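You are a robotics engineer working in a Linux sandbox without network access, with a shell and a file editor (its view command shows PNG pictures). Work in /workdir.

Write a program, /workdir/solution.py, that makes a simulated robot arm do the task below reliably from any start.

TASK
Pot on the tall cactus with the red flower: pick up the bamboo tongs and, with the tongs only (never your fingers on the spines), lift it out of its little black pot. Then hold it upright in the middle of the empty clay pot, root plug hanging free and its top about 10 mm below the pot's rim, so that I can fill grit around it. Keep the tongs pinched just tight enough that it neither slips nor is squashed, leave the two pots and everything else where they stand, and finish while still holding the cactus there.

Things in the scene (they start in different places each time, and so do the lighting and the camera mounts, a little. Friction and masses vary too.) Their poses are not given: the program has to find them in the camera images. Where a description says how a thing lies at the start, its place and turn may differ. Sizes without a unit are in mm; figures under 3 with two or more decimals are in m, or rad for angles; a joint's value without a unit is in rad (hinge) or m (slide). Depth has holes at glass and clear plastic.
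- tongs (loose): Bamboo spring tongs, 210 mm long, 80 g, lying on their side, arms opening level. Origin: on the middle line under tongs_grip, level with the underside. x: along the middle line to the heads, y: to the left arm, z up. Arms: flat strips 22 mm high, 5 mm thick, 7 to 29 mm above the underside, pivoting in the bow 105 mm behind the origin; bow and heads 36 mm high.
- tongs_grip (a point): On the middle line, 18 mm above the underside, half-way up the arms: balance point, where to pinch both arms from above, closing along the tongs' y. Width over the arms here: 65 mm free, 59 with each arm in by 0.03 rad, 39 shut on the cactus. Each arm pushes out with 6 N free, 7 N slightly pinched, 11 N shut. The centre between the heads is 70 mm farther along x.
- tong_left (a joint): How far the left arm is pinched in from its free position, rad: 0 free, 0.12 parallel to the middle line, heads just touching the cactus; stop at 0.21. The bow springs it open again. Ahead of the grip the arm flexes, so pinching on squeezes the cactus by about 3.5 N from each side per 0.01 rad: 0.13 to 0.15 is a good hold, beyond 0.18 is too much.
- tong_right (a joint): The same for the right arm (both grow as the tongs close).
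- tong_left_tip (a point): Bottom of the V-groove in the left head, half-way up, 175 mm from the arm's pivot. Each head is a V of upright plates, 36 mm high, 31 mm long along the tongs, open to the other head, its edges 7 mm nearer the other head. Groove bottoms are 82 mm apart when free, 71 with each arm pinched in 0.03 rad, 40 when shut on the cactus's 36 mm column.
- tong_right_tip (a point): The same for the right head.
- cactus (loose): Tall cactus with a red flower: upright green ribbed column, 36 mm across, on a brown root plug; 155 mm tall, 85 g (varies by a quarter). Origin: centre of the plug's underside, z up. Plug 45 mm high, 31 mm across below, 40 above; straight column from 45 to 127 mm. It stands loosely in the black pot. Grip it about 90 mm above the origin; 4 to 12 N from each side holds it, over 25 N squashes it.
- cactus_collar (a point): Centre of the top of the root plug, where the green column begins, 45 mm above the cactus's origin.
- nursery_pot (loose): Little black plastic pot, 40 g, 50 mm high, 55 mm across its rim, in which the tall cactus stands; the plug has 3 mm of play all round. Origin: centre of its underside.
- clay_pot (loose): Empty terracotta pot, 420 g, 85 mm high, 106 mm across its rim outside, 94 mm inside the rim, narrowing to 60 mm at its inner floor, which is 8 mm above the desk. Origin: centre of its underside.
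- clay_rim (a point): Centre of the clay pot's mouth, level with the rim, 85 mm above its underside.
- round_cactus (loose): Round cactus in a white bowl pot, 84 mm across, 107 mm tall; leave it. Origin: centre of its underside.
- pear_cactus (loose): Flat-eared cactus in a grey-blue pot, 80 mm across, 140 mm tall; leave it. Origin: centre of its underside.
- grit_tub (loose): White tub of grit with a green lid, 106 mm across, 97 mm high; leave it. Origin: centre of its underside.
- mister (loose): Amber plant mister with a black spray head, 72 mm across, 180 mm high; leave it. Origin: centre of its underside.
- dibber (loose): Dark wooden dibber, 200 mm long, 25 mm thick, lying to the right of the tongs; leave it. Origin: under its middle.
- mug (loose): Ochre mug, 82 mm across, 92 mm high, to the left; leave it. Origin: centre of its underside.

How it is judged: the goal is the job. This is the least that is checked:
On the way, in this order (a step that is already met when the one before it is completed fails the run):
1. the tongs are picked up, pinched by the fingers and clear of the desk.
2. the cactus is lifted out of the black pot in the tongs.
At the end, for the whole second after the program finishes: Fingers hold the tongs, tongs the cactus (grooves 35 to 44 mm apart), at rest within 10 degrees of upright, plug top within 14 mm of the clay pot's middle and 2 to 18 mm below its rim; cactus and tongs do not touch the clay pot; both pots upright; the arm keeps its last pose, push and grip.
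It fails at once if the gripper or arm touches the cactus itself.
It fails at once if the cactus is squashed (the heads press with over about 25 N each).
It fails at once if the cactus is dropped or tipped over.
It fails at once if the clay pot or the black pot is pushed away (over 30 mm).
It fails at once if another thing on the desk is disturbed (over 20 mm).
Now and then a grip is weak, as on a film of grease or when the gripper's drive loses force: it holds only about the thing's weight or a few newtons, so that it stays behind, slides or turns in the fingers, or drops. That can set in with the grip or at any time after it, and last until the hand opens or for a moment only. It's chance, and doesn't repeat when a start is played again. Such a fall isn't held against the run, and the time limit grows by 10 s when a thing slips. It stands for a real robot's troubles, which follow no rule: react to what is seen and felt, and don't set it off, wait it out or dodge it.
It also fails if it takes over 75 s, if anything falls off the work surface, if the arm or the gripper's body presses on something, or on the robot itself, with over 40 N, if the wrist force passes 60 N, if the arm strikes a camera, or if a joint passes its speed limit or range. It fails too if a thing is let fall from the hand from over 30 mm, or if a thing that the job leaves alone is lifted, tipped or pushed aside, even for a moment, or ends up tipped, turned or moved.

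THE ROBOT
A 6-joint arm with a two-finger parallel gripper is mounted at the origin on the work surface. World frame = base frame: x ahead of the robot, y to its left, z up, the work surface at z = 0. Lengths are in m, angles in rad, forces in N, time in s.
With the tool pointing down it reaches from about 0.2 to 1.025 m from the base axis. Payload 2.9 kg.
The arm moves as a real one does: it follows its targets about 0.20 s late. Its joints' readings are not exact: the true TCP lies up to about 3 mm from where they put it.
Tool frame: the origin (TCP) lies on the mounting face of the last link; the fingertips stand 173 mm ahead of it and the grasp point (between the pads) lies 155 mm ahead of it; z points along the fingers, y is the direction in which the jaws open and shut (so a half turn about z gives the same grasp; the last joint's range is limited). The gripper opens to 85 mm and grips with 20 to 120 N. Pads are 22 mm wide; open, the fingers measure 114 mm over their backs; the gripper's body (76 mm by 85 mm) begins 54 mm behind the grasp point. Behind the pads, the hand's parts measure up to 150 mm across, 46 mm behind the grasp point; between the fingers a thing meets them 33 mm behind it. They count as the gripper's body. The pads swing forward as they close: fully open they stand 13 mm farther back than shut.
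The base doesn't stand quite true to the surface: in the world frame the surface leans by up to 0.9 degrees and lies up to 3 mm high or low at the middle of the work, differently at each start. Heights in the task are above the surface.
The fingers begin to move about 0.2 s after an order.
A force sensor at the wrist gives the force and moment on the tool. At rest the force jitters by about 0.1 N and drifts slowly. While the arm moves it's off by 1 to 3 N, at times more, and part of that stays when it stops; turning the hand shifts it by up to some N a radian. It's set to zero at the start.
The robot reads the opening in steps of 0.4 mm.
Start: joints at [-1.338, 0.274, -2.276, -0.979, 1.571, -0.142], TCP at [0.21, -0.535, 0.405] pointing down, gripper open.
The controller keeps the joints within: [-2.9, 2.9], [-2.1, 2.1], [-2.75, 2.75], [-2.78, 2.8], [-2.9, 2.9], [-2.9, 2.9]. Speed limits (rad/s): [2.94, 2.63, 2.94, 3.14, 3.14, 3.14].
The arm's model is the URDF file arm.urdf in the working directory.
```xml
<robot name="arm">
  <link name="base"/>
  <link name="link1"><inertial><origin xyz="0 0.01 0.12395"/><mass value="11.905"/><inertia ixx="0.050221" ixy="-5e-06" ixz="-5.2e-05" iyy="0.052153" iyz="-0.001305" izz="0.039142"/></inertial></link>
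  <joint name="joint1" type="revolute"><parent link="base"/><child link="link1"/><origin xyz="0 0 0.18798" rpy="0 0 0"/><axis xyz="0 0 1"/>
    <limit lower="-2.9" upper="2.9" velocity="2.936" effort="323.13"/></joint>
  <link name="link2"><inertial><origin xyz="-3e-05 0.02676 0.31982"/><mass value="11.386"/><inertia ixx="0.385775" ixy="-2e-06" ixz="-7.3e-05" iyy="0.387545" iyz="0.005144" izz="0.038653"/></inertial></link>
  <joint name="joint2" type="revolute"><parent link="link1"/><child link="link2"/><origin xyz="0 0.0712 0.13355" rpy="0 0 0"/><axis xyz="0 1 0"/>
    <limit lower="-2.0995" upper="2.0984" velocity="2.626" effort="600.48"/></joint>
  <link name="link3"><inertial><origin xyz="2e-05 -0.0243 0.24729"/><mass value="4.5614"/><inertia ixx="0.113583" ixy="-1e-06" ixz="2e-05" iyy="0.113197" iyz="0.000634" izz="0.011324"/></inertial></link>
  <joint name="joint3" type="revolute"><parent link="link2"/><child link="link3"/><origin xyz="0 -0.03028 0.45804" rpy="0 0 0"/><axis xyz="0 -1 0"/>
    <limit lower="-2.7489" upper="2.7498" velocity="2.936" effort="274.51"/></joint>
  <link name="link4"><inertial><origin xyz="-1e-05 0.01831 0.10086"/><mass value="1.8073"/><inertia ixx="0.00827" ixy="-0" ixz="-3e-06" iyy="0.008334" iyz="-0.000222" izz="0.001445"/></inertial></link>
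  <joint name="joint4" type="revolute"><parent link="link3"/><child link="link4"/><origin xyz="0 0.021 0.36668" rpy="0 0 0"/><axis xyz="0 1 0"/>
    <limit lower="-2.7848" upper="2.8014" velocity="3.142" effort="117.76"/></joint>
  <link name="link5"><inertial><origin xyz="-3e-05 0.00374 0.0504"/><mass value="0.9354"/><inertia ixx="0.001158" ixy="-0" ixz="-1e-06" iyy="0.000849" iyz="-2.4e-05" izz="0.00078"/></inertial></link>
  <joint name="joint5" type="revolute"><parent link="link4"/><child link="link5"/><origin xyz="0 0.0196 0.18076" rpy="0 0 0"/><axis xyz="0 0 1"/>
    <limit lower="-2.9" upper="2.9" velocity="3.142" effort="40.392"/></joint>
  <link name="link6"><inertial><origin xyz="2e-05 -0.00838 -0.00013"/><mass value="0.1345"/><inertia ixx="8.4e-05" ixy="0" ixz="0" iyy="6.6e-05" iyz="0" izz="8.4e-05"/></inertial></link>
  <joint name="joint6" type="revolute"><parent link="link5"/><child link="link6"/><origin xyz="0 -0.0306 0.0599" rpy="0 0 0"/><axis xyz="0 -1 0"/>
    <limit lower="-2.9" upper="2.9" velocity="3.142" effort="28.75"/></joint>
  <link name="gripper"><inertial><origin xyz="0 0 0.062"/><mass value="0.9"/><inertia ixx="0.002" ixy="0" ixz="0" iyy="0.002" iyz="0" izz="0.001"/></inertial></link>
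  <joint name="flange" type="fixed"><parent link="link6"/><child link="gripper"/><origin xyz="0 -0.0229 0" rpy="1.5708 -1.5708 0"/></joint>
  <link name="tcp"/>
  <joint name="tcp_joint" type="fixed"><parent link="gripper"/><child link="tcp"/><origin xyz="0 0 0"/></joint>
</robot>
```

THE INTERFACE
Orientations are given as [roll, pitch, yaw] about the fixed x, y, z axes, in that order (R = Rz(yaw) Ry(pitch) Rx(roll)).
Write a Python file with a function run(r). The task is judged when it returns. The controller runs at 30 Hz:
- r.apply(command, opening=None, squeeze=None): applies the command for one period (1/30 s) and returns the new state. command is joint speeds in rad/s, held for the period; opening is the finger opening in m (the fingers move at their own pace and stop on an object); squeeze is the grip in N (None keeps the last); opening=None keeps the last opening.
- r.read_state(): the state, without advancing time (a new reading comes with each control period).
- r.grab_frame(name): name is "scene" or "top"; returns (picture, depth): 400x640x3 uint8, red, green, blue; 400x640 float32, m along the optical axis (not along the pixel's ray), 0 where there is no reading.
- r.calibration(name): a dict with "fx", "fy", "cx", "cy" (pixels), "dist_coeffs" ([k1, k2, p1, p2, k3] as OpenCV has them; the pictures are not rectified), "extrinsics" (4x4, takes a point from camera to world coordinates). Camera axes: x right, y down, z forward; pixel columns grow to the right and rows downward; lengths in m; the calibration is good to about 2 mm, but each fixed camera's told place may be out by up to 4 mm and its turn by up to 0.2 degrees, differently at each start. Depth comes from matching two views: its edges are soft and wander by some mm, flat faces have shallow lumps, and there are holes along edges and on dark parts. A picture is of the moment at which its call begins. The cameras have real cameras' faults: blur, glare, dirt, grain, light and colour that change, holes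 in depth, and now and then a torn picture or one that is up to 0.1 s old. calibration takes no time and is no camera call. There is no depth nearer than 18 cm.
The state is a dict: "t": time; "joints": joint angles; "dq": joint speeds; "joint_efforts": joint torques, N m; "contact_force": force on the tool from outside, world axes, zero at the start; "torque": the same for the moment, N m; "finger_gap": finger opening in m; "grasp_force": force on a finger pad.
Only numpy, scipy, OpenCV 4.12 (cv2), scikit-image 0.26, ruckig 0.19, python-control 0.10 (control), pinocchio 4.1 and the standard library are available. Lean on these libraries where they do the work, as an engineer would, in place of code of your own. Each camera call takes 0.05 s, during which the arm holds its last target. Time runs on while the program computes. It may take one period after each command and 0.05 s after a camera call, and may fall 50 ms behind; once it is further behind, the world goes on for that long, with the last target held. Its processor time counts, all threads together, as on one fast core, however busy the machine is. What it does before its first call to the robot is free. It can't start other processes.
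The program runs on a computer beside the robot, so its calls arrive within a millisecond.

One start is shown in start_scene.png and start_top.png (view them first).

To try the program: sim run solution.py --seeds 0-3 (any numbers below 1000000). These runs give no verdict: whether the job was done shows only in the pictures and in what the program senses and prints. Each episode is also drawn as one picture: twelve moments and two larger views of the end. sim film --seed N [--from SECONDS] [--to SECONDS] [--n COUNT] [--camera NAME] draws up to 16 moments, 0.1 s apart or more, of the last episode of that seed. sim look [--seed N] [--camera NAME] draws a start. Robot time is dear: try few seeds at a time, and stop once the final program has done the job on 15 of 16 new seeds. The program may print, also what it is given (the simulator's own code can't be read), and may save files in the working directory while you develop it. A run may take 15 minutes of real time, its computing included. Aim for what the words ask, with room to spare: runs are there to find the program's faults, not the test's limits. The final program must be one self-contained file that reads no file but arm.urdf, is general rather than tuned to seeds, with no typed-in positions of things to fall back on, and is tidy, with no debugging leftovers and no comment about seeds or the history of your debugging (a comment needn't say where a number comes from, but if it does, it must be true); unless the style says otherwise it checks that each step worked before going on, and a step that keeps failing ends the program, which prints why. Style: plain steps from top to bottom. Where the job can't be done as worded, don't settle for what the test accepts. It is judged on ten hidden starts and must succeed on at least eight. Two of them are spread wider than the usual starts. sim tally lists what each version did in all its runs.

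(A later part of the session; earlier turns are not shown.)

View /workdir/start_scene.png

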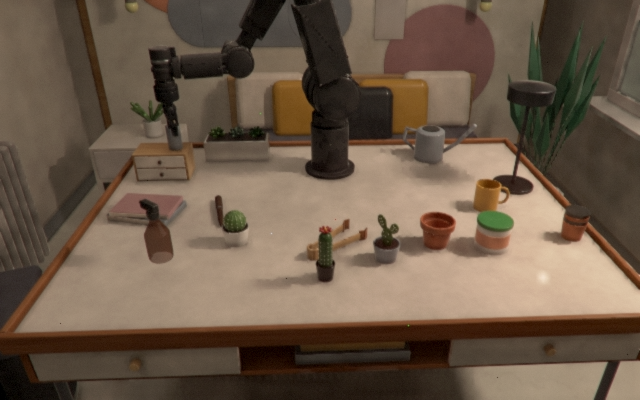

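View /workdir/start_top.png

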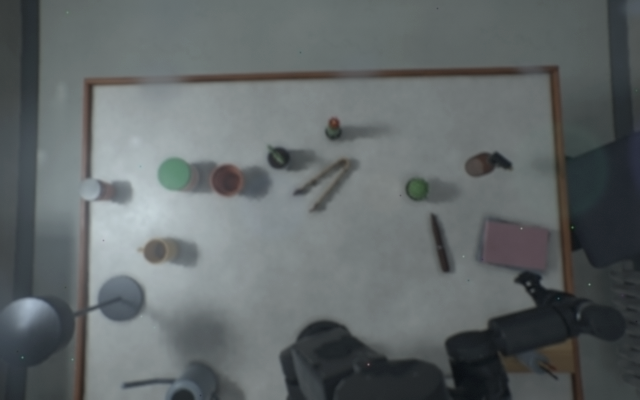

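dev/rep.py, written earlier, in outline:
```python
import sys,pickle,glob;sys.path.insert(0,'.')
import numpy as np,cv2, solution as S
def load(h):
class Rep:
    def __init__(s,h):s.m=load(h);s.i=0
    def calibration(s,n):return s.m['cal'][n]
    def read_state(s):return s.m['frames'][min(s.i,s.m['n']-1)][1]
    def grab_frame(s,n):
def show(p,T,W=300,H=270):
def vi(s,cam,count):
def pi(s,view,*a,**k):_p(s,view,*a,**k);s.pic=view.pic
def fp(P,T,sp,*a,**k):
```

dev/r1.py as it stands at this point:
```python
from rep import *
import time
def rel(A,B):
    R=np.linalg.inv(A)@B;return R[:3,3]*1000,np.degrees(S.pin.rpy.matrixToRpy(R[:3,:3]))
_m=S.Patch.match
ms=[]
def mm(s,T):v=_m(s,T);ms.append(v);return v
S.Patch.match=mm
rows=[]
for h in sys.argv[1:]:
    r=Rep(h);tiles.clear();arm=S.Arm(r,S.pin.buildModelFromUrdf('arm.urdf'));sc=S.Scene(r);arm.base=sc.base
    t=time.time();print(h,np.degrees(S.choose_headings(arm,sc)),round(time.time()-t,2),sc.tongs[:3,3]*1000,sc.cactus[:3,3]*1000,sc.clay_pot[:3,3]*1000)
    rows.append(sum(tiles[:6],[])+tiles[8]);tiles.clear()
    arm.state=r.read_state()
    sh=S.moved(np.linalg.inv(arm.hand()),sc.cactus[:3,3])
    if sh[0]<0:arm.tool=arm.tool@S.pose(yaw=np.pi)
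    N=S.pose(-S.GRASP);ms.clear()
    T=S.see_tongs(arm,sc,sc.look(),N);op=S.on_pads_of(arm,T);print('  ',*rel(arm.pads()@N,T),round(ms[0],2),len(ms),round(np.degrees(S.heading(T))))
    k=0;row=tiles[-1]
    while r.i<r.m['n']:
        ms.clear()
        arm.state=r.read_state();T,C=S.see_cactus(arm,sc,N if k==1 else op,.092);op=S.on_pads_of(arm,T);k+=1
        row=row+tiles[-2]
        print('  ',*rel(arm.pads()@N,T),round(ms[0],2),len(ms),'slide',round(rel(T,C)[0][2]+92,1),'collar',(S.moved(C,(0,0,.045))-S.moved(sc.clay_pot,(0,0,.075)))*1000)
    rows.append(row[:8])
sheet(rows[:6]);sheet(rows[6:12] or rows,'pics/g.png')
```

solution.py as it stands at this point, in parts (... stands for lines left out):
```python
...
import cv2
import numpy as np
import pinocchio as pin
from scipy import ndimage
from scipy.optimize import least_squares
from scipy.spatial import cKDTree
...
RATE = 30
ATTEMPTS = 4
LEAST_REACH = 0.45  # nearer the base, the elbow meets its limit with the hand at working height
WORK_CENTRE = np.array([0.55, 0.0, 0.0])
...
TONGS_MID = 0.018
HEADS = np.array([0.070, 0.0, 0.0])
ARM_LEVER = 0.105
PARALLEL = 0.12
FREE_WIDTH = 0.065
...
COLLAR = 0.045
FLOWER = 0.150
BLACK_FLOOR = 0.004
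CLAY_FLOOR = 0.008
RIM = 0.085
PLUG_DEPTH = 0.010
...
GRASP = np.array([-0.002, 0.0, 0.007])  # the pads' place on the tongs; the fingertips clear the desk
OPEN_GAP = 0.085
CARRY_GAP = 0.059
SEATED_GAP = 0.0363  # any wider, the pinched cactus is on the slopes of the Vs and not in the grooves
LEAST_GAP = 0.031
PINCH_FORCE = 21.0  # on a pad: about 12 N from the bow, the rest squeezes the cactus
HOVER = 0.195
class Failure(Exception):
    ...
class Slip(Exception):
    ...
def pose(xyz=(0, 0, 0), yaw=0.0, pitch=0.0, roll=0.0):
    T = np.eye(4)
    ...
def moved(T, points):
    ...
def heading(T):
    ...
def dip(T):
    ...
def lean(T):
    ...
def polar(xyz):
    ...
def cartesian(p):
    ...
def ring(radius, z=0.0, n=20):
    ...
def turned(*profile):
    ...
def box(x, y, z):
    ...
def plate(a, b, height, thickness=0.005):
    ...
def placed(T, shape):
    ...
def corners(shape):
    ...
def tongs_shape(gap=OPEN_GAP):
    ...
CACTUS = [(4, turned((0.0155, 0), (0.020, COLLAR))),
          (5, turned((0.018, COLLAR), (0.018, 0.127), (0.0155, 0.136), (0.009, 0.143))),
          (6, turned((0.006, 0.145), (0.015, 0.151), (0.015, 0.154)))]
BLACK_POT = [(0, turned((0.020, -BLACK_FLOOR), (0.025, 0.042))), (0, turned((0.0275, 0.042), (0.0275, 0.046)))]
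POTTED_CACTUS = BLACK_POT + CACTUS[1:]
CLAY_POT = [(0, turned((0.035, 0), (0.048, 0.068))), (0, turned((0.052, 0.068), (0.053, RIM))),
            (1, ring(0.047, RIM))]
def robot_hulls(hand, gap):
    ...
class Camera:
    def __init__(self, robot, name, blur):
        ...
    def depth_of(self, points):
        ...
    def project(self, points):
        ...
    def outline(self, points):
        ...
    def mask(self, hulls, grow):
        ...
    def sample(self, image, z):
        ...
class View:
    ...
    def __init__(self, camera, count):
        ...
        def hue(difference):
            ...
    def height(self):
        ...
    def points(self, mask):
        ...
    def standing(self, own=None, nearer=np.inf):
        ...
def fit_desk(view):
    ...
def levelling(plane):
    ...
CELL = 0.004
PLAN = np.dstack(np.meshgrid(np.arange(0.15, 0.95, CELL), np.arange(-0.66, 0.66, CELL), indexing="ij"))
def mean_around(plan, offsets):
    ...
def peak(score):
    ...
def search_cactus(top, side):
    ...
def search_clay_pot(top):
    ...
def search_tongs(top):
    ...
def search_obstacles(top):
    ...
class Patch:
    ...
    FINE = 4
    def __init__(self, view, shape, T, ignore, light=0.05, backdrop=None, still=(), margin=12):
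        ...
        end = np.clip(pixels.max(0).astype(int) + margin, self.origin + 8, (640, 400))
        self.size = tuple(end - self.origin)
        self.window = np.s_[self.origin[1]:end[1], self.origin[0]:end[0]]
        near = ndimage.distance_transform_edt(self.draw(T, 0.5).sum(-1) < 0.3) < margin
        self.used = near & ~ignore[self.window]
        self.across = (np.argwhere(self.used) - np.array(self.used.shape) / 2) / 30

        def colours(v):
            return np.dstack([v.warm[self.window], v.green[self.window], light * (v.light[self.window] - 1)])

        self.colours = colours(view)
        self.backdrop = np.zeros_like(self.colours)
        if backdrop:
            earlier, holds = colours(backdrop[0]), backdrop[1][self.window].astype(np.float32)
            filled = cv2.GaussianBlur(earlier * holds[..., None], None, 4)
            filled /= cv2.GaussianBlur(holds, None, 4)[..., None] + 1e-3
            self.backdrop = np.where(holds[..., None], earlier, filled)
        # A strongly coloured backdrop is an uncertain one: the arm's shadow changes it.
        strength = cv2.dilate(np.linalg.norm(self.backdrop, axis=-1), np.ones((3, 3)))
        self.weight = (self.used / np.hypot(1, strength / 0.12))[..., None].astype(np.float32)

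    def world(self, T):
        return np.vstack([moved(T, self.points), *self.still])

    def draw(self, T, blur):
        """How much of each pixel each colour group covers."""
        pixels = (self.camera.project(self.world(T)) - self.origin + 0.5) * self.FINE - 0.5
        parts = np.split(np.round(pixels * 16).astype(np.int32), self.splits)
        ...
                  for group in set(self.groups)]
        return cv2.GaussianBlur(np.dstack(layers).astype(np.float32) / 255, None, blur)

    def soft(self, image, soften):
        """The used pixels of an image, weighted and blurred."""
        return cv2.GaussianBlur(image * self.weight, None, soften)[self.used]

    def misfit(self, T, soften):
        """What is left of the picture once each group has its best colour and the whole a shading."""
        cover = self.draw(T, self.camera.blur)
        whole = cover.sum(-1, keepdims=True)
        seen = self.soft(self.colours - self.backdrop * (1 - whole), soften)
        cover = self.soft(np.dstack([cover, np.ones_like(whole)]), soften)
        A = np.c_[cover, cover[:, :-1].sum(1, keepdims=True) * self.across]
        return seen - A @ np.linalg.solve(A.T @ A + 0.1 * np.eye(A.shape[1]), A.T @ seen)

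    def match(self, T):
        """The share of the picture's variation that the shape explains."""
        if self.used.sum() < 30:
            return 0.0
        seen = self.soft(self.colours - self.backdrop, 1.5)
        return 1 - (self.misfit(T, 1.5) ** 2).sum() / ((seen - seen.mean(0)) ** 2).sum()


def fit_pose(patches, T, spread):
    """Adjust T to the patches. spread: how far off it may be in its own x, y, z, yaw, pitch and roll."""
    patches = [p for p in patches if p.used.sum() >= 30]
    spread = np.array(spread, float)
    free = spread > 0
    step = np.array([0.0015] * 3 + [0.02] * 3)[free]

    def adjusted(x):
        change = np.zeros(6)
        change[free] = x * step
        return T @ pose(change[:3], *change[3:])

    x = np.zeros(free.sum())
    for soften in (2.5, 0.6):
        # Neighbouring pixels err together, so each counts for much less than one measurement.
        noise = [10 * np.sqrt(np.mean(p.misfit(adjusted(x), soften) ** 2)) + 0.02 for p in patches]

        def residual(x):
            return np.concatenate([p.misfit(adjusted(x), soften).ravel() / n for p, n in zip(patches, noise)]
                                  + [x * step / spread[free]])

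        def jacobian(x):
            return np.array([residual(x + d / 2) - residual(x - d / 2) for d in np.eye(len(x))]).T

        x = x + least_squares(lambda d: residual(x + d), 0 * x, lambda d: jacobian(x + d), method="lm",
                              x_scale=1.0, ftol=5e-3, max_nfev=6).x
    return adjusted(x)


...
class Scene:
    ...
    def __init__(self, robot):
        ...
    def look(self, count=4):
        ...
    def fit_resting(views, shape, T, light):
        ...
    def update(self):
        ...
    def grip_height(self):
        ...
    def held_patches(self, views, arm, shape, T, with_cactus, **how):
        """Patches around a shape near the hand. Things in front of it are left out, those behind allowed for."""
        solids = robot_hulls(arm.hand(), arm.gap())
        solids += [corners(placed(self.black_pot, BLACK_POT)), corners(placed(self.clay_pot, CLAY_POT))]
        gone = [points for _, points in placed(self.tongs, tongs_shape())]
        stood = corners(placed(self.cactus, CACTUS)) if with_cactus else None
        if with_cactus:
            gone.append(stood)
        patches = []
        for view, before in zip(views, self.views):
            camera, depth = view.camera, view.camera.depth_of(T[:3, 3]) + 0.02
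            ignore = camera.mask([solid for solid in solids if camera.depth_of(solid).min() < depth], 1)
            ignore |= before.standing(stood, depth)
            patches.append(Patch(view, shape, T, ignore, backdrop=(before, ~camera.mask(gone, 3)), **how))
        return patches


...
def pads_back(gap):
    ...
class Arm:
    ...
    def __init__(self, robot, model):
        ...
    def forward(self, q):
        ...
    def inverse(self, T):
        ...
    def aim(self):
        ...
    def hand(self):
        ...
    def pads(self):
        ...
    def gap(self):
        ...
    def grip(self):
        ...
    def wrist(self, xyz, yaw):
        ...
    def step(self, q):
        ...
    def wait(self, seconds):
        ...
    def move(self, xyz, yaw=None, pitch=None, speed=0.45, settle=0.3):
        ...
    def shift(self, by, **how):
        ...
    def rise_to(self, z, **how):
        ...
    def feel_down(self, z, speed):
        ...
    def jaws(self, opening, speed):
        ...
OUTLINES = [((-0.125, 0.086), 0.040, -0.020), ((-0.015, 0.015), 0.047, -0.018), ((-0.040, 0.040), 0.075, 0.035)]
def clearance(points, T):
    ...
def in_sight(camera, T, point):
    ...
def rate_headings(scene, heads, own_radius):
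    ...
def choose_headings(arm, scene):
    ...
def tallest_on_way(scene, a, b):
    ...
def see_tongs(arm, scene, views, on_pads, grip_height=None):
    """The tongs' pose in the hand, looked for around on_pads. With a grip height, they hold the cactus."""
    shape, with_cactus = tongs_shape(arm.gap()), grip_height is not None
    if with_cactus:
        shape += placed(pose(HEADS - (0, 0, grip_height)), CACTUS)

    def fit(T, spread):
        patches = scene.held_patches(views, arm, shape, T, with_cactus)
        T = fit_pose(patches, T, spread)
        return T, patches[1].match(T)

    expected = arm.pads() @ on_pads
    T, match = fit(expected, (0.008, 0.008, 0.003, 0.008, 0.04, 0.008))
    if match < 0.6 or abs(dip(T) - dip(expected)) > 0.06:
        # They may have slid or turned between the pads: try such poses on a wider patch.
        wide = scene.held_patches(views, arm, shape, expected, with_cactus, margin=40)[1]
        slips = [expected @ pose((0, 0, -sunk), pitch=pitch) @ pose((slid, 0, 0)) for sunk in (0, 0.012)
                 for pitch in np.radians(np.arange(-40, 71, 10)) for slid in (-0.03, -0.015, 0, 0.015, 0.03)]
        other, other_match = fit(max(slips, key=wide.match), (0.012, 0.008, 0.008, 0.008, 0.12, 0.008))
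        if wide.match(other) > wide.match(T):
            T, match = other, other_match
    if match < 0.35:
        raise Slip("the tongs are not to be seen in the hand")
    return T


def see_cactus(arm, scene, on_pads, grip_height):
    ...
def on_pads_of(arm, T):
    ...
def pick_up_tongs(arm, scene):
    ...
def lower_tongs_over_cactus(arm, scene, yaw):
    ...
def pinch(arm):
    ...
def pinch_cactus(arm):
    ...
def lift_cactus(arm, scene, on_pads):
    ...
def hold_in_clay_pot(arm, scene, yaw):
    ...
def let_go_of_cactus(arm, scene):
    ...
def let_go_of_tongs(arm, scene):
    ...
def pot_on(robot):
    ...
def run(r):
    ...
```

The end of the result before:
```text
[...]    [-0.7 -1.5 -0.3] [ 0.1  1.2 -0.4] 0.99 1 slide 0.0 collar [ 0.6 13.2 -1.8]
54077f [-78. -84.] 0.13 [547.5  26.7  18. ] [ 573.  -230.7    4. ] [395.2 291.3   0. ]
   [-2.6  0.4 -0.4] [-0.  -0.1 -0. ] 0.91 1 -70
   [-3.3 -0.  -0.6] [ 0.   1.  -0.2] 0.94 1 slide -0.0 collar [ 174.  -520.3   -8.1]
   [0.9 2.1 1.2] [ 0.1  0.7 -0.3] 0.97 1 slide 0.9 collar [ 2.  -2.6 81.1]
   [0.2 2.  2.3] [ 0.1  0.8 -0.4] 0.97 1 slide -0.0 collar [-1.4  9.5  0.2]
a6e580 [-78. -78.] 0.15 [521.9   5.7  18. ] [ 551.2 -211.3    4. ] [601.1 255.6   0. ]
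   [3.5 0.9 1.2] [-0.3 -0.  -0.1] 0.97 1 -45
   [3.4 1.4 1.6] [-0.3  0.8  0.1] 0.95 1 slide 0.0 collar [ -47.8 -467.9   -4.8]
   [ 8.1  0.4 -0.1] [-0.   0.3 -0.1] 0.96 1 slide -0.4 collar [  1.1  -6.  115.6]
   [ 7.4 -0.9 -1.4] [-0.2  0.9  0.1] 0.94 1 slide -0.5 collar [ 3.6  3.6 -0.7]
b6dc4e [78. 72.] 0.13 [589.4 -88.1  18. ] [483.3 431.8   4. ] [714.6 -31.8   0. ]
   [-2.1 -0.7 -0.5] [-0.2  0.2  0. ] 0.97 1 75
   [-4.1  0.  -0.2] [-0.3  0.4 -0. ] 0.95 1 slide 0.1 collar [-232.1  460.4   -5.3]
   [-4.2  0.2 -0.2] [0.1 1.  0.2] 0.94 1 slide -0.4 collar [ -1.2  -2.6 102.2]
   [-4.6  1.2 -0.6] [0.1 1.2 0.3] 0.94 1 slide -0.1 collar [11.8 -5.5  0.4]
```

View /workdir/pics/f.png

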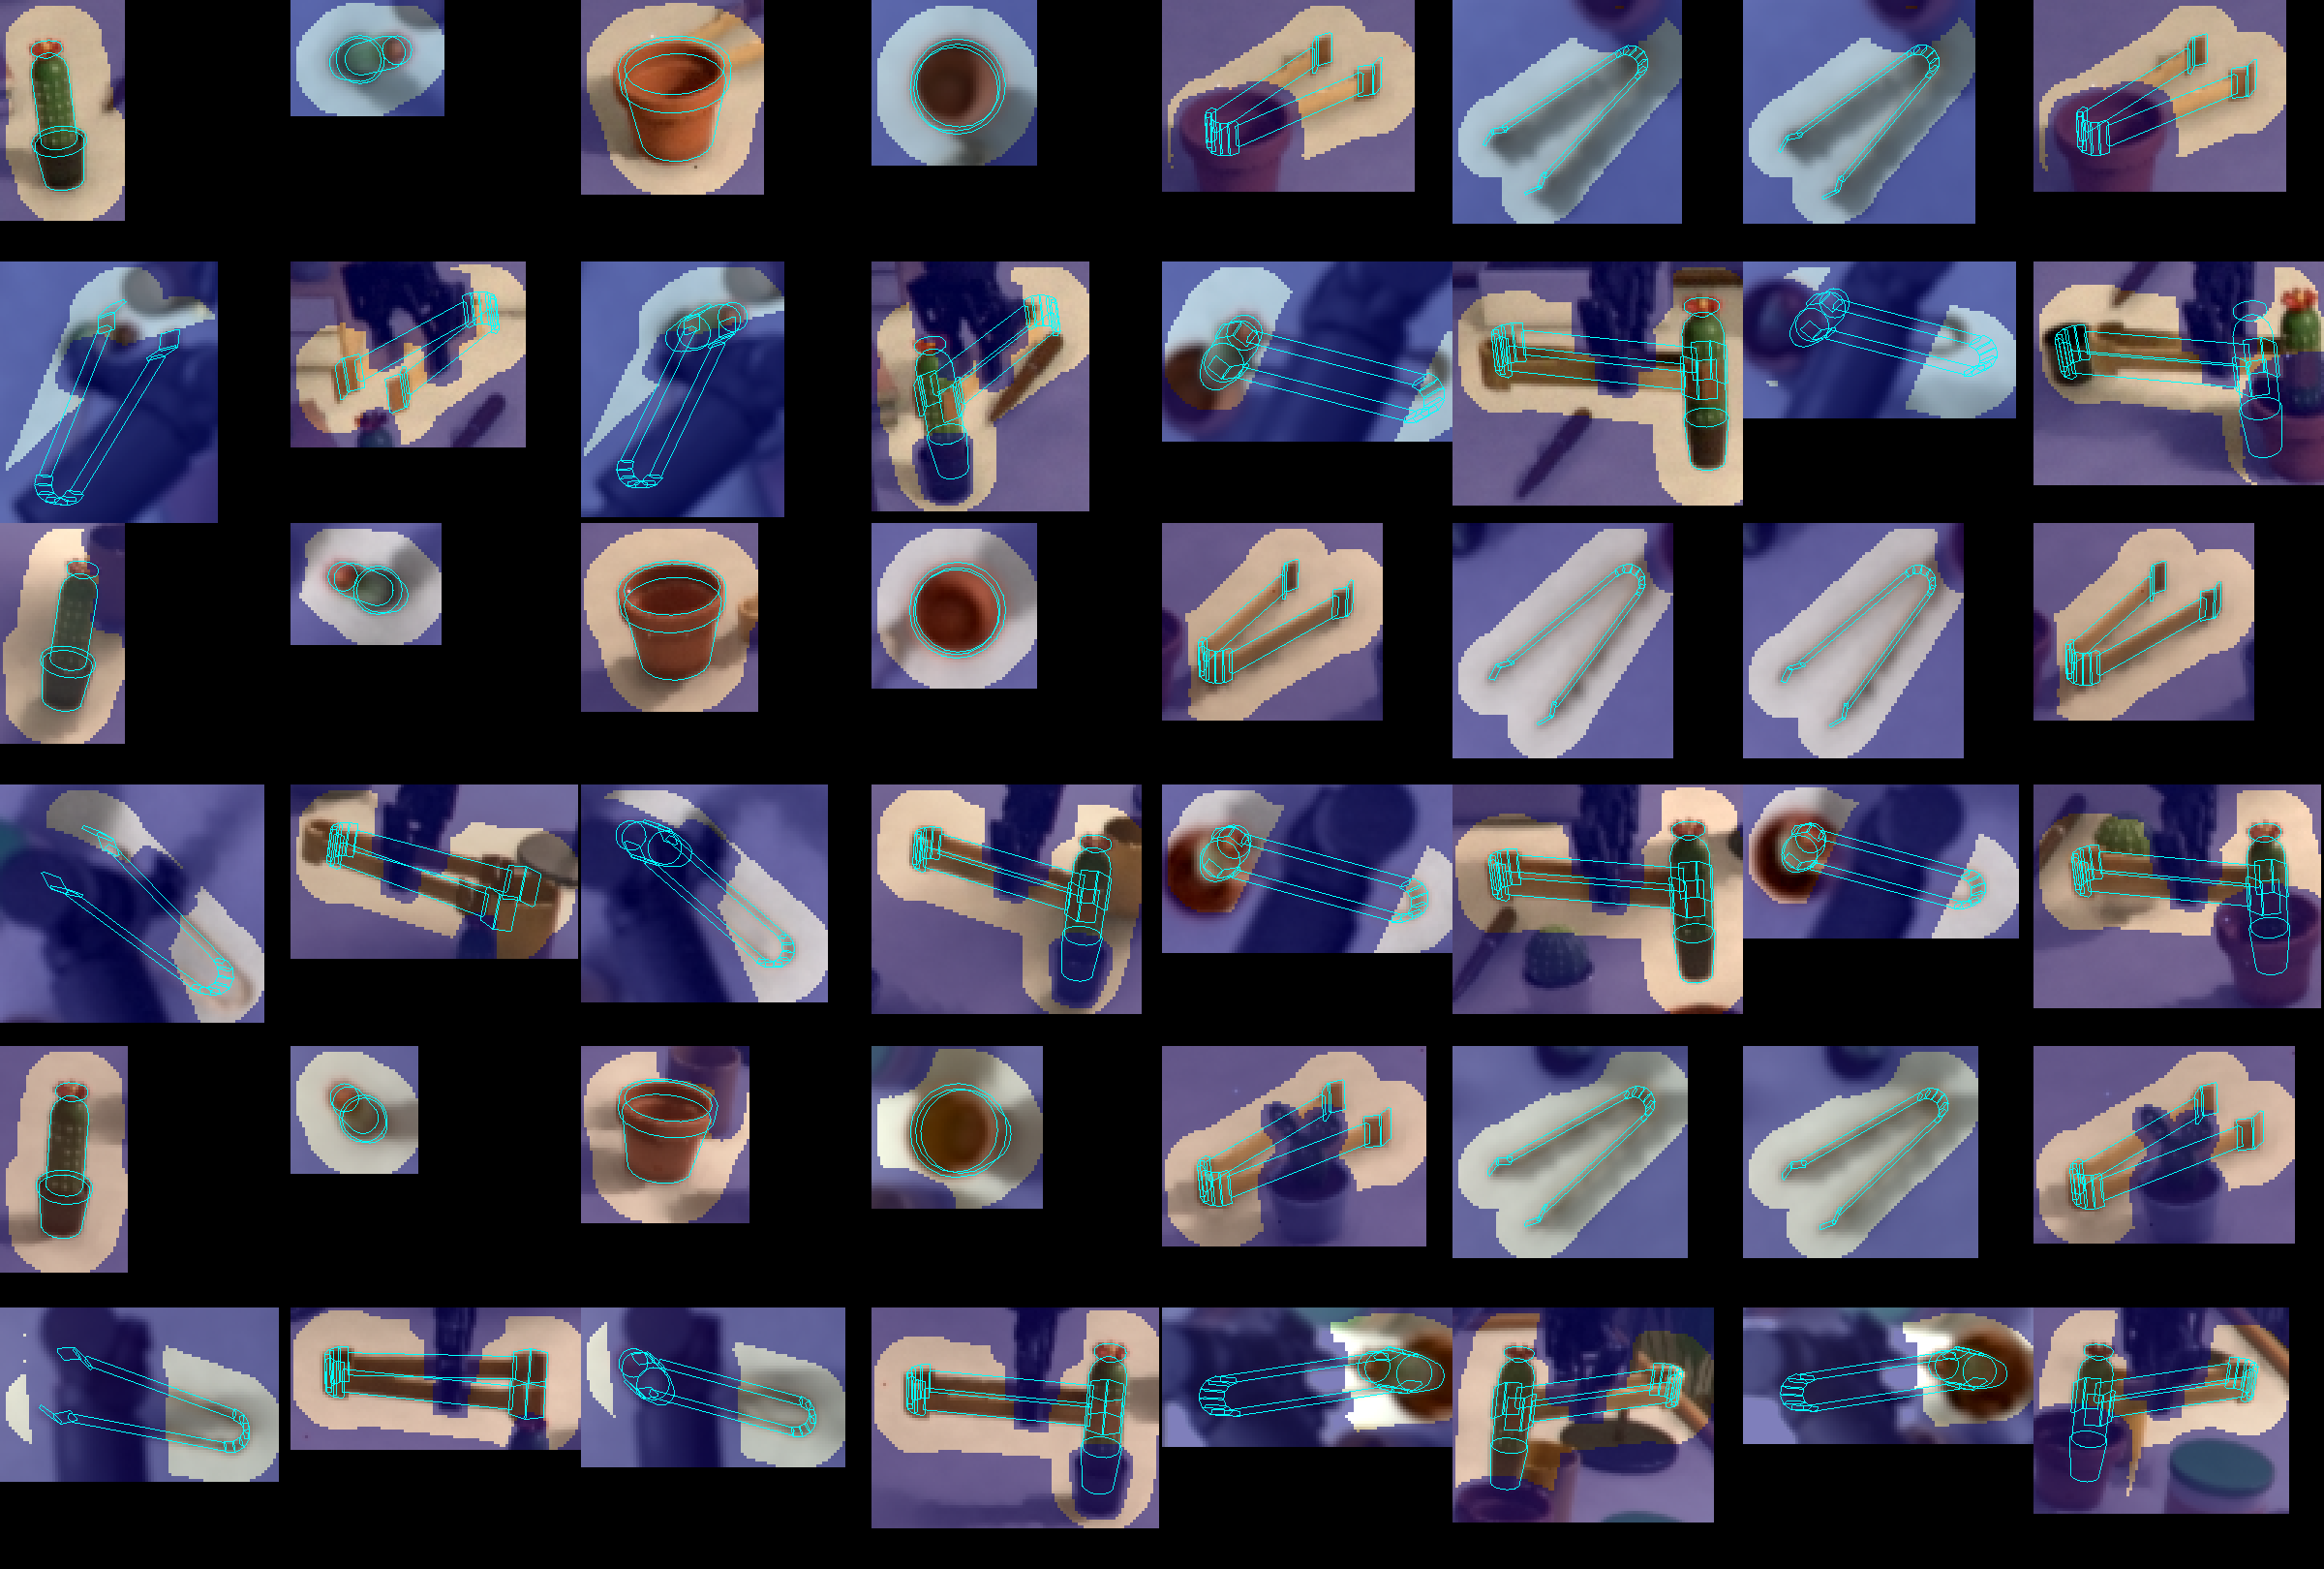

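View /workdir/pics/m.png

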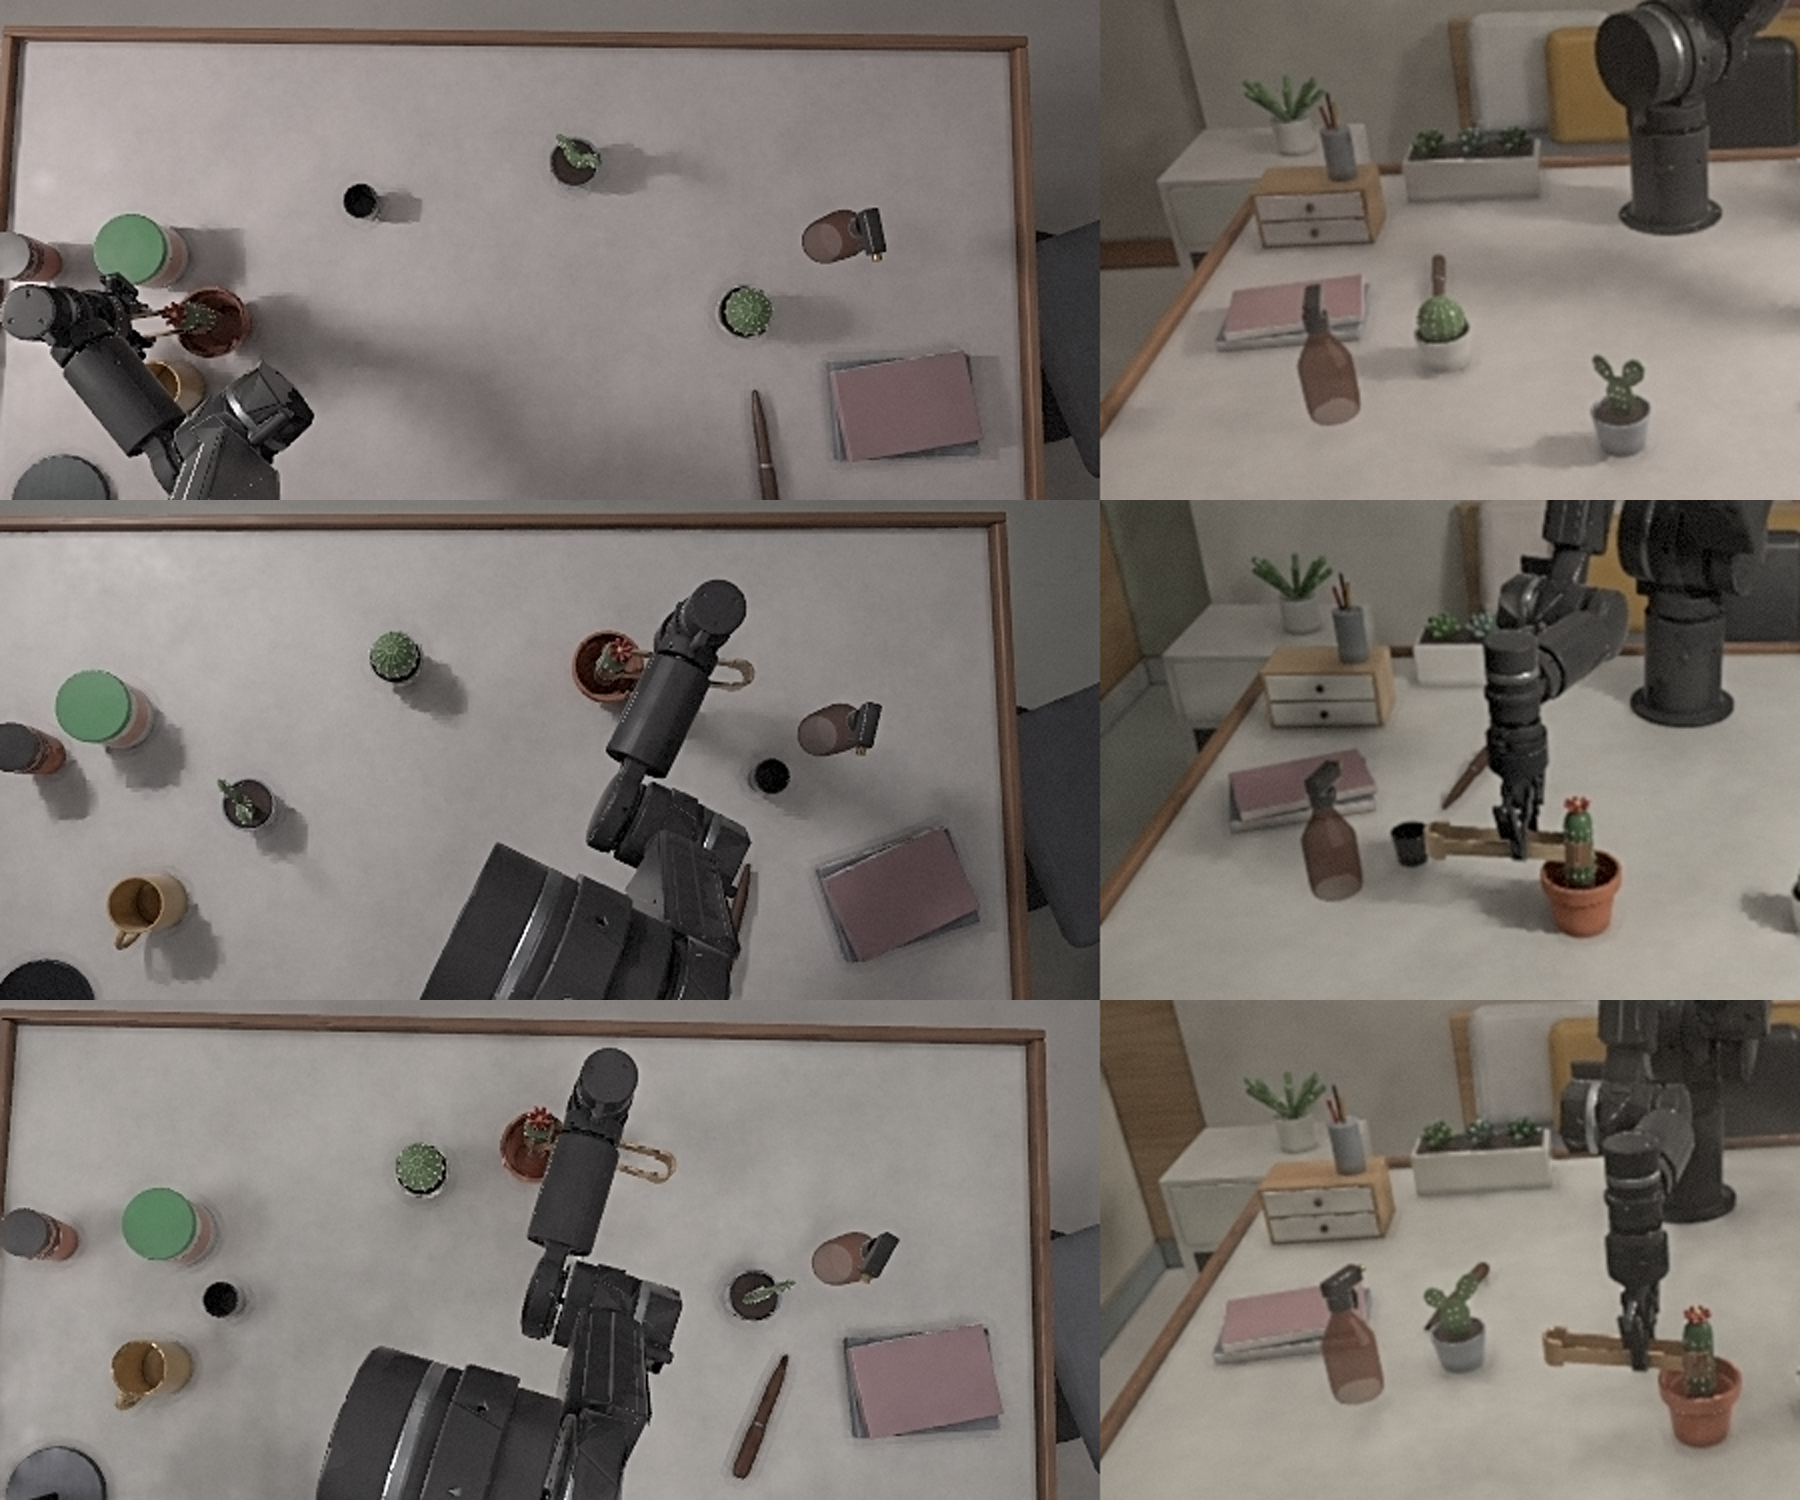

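```bash
cd /workdir; cat > dev/r2.py <<'E'
from rep import *
rows=[]
def f(a):
    im=cv2.resize(np.clip(128+a[...,::-1]*np.array([1500,400,400]),0,255).astype(np.uint8),None,fx=4,fy=4,interpolation=cv2.INTER_NEAREST)
    o=np.zeros((340,440,3),np.uint8);h,w=im.shape[:2];o[:min(h,340),:min(w,440)]=im[:340,:440];return o
for h,k in [a.split(':') for a in sys.argv[1:]]:
    k=int(k);r=Rep(h);arm=S.Arm(r,S.pin.buildModelFromUrdf('arm.urdf'));sc=S.Scene(r);arm.base=sc.base
    arm.state=r.read_state()
    if S.moved(np.linalg.inv(arm.hand()),sc.cactus[:3,3])[0]<0:arm.tool=arm.tool@S.pose(yaw=np.pi)
    r.i+=8*k;arm.state=r.read_state();V=sc.look()
    sh=S.tongs_shape(arm.gap())+(S.placed(S.pose(S.HEADS-(0,0,.092)),S.CACTUS) if k else [])
    T=arm.pads()@S.pose(-S.GRASP);P=sc.held_patches(V,arm,sh,T,k>0)
    for p in P:
        res=np.zeros_like(p.colours);res[p.used]=p.misfit(T,.6)
        rows.append([show(p,T,440,340),f(p.colours),f(p.backdrop),f(res)])
sheet(rows)
E
python3 dev/r2.py 55f0a3:3 fe97d6:0
```

View /workdir/pics/f.png

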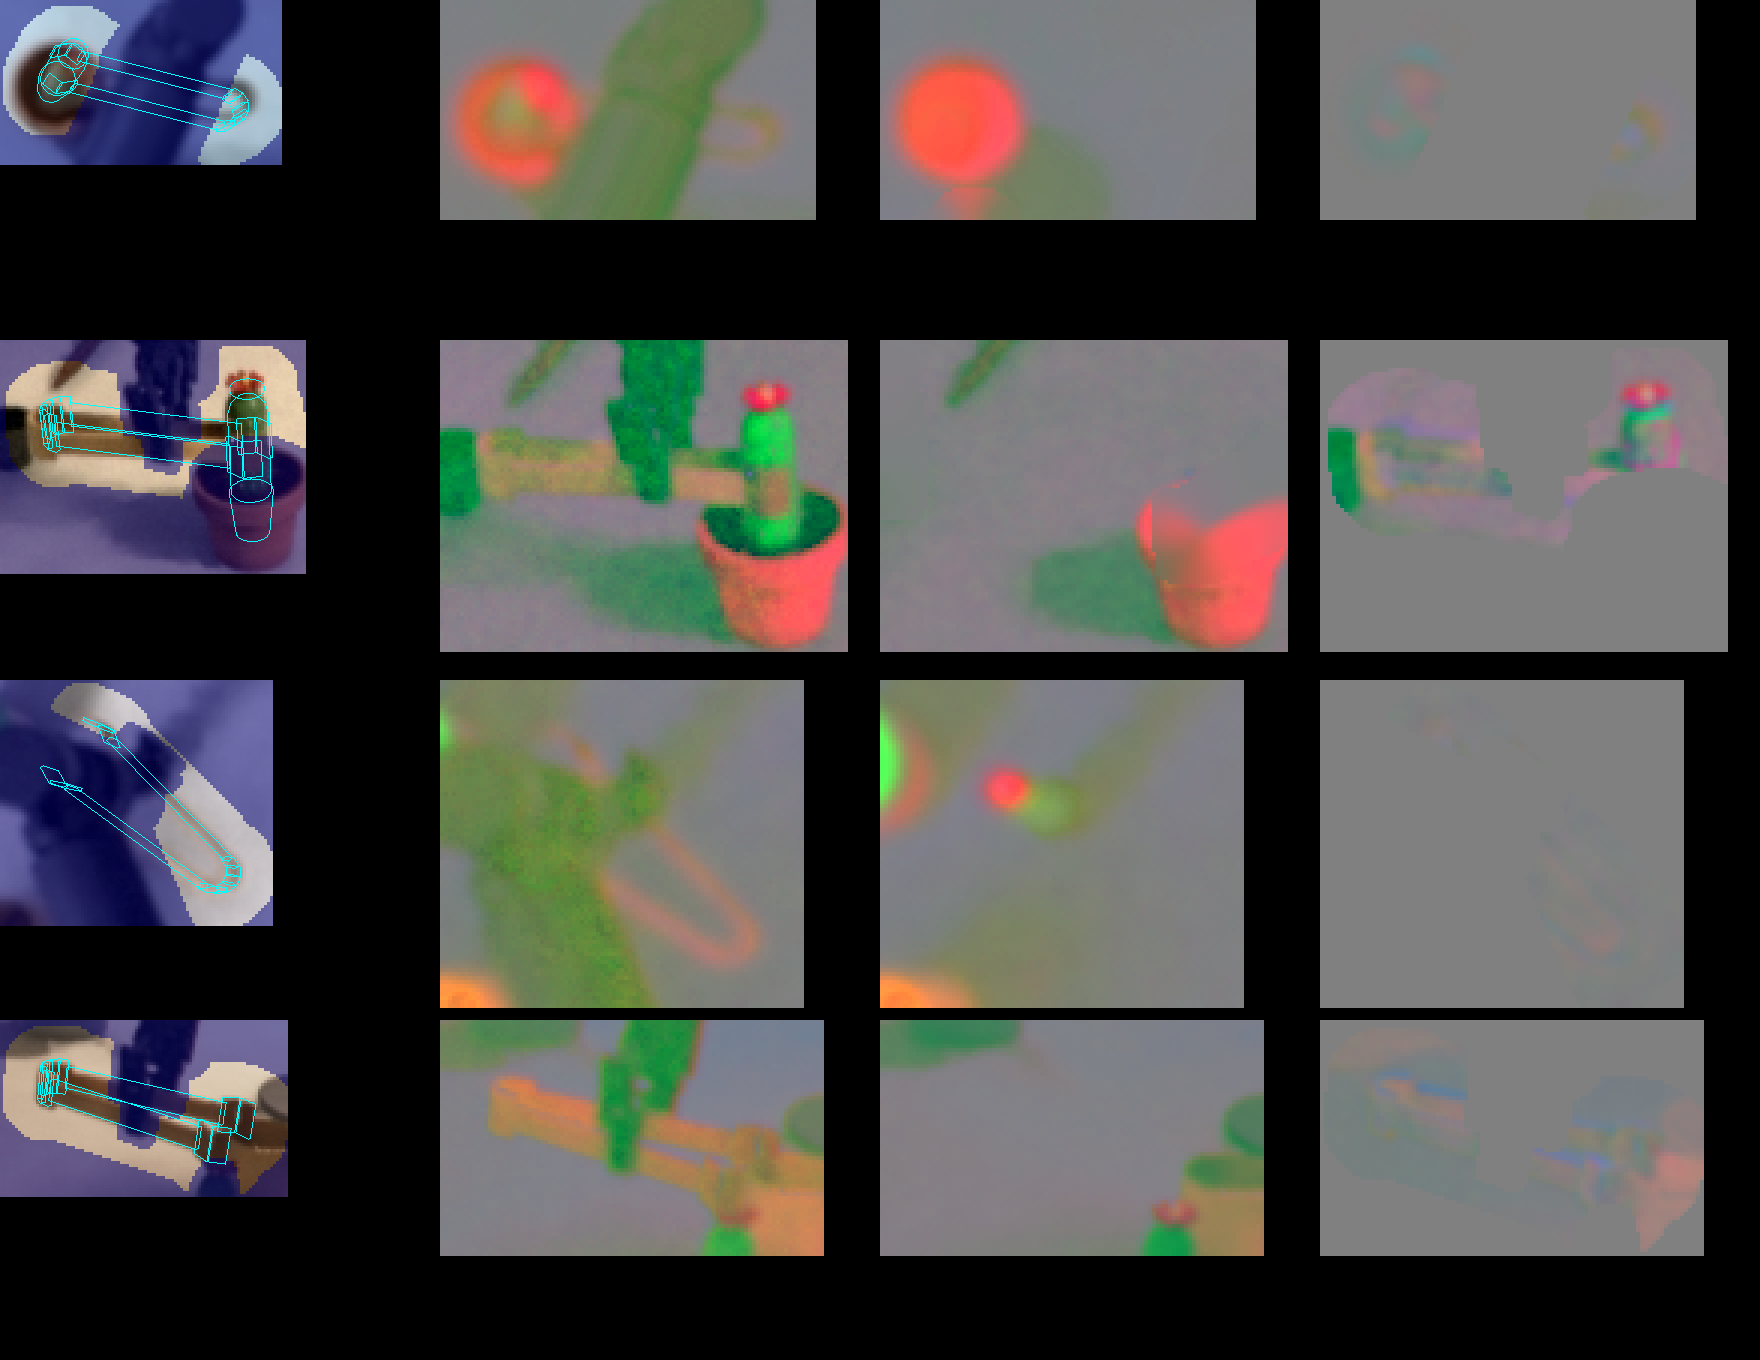

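```bash
cd /workdir; python3 - <<'E'
s=open('solution.py').read()
a=s.index("        def colours(v)");b=s.index("    def world(self")
s=s[:a]+'''        def colours(v):
            return np.dstack([v.warm[self.window], v.green[self.window], v.light[self.window] - 1])

        behind = np.zeros((*self.used.shape, 3), np.float32)
        if backdrop:
            earlier, holds = colours(backdrop[0]), backdrop[1][self.window].astype(np.float32)
            filled = cv2.GaussianBlur(earlier * holds[..., None], None, 4)
            filled /= cv2.GaussianBlur(holds, None, 4)[..., None] + 1e-3
            behind = np.where(holds[..., None], earlier, filled)
        # A dark or strongly coloured backdrop is an uncertain one: its hue changes with the light.
        doubt = cv2.dilate(np.linalg.norm(behind / (0.12, 0.12, 0.3), axis=-1), np.ones((3, 3)))
        self.weight = (self.used / np.hypot(1, doubt))[..., None].astype(np.float32)
        self.colours, self.backdrop = (c * np.float32((1, 1, light)) for c in (colours(view), behind))
        self.dark = -behind[..., 2:]

'''+s[b:]
a=s.index("    def misfit(self");b=s.index("def fit_pose")
s=s[:a]+'''    def unexplained(self, cover, soften):
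        """What is left of the picture once each group has its best colour, the whole a shading, the backdrop a tint."""
        whole = cover.sum(-1, keepdims=True)
        seen = self.soft(self.colours - self.backdrop * (1 - whole), soften)
        A = self.soft(np.dstack([cover, np.ones_like(whole), self.dark * (1 - whole)]), soften)
        A = np.c_[A, A[:, :-2].sum(1, keepdims=True) * self.across]
        return seen - A @ np.linalg.solve(A.T @ A + 0.1 * np.eye(A.shape[1]), A.T @ seen)

    def misfit(self, T, soften):
        return self.unexplained(self.draw(T, self.camera.blur), soften)

    def match(self, T):
        """The share of the picture's variation that the shape explains."""
        if self.used.sum() < 30:
            return 0.0
        return 1 - (self.misfit(T, 1.5) ** 2).sum() / (self.unexplained(0 * self.dark, 1.5) ** 2).sum()


'''+s[b:]
s=s.replace('''        solids = robot_hulls(arm.hand(), arm.gap())
        solids += [corners(placed(self.black_pot, BLACK_POT)), corners(placed(self.clay_pot, CLAY_POT))]
''','''        solids = robot_hulls(arm.hand(), arm.gap()) + [corners(placed(self.clay_pot, CLAY_POT))]
''').replace('''            ignore |= before.standing(stood, depth)
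''','''            ignore |= before.standing(stood, depth) | camera.mask([corners(placed(self.black_pot, BLACK_POT))], 2)
''')
s=s.replace("    if match < 0.6 or abs","    if match < 0.7 or abs").replace("        if wide.match(other) > wide.match(T):","        if other_match > max(match, 0.6) and wide.match(other) > wide.match(T):").replace("    if match < 0.35:\n        raise Slip","    if match < 0.4:\n        raise Slip")
open('solution.py','w').write(s)
E
OMP_NUM_THREADS=1 python3 dev/r1.py 55f0a3 fe97d6 e71225 54077f a6e580 b6dc4e; sim film --seed 5 --from 9 --to 17.5 --n 12
```

```text
55f0a3 [-84.  78.] 0.14 [ 526.4 -112.1   18. ] [ 513.8 -423.2    4. ] [ 673.5 -169.2    0. ]
   [-3.4  4.1  3.8] [-0.1  1.8  0.4] 0.91 1 -29
   [-8.5  4.8  1.7] [-0.3  2.9  0.8] 0.86 1 slide 0.9 collar [-161.1 -248.2   -7.2]
   [-5.2 12.2 -2.9] [-0.   0.   0.5] 0.79 1 slide 0.7 collar [-11.5  -0.2 174.1]
   [-5.7  8.1 -1.5] [-0.3 -0.6  0.9] 0.88 1 slide 0.0 collar [ 5.8 -4.3 -1.7]
fe97d6 [78. 78.] 0.14 [492.1  18.3  18. ] [593.  394.8   4. ] [ 608.9 -135.7    0. ]
   [ 2.2 -0.  -1.4] [-0.1 -0.2  0. ] 0.94 1 50
   [-0.5  0.4 -0.9] [-0.3 -0.2 -0. ] 0.9 1 slide 0.3 collar [-19.3 529.5  -6.8]
   [-0.6  0.9 -0.6] [-0.1 -0.1  0.3] 0.95 1 slide 0.6 collar [ -0.7  -2.7 118.3]
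   [-0.5  1.5 -1. ] [-0.1 -0.2  0.3] 0.96 1 slide -0.3 collar [ 7.6 -2.   1.3]
e71225 [66. 78.] 0.17 [ 590.1 -108.1   18. ] [650.9 223.4   4. ] [461.9 433.5   0. ]
   [-2.4  1.6 -2. ] [ 0.  -0.9  0.1] 0.79 1 75
   [-4.1  3.5 -0.9] [-0.   0.9  0.2] 0.9 1 slide 0.2 collar [ 187.  -211.    -8.6]
   [-0.3 -1.2  0.3] [-0.   1.2 -0.2] 0.96 1 slide 0.2 collar [-2.7 -3.9 78.9]
   [-0.5 -1.5 -0.2] [-0.1  1.  -0.4] 0.98 1 slide 0.0 collar [ 0.7 12.8 -1.6]
54077f [-78. -84.] 0.14 [547.5  26.7  18. ] [ 573.  -230.7    4. ] [395.2 291.3   0. ]
   [-2.3  0.5 -0.1] [-0.  -0.4  0. ] 0.9 1 -70
   [-3.3 -0.1 -0.5] [ 0.   1.  -0.3] 0.95 1 slide -0.3 collar [ 173.8 -520.4   -8.4]
   [0.4 1.8 1. ] [ 0.2  0.7 -0.3] 0.97 1 slide 1.1 collar [ 1.5 -2.4 81. ]
   [-0.7  1.5  1.6] [ 0.2  0.8 -0.4] 0.97 1 slide 0.5 collar [-2.2  9.9  0.2]
a6e580 [-78. -78.] 0.16 [521.9   5.7  18. ] [ 551.2 -211.3    4. ] [601.1 255.6   0. ]
   [4.4 1.6 1.8] [-0.3  0.1  0. ] 0.96 1 -45
   [3.8 1.8 2. ] [-0.3  0.7  0.2] 0.95 1 slide 0.0 collar [ -47.1 -467.8   -4.5]
   [ 8.   0.2 -0.3] [ 0.1  0.3 -0. ] 0.96 1 slide -0.5 collar [  1.1  -5.9 115.4]
   [ 8.1  0.4 -0.8] [-0.   0.9  0.2] 0.94 1 slide -0.4 collar [5.3 3.2 0. ]
b6dc4e [78. 72.] 0.13 [589.4 -88.1  18. ] [483.3 431.8   4. ] [714.6 -31.8   0. ]
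   [-2.2 -0.4 -0.7] [-0.2  0.3  0.1] 0.97 1 75
   [-4.1 -0.  -0.2] [-0.4  0.5  0. ] 0.94 1 slide 0.2 collar [-232.   460.4   -5.3]
   [-4.6  0.9 -0.6] [0.2 1.  0.3] 0.94 1 slide -0.2 collar [ -2.2  -2.8 102. ]
   [-4.7  1.9 -1.2] [0.2 1.1 0.3] 0.95 1 slide -0.0 collar [11.1 -5.2  0. ]
picture: /workdir/pics/part_1_5.png
```

View /workdir/pics/part_1_5.png

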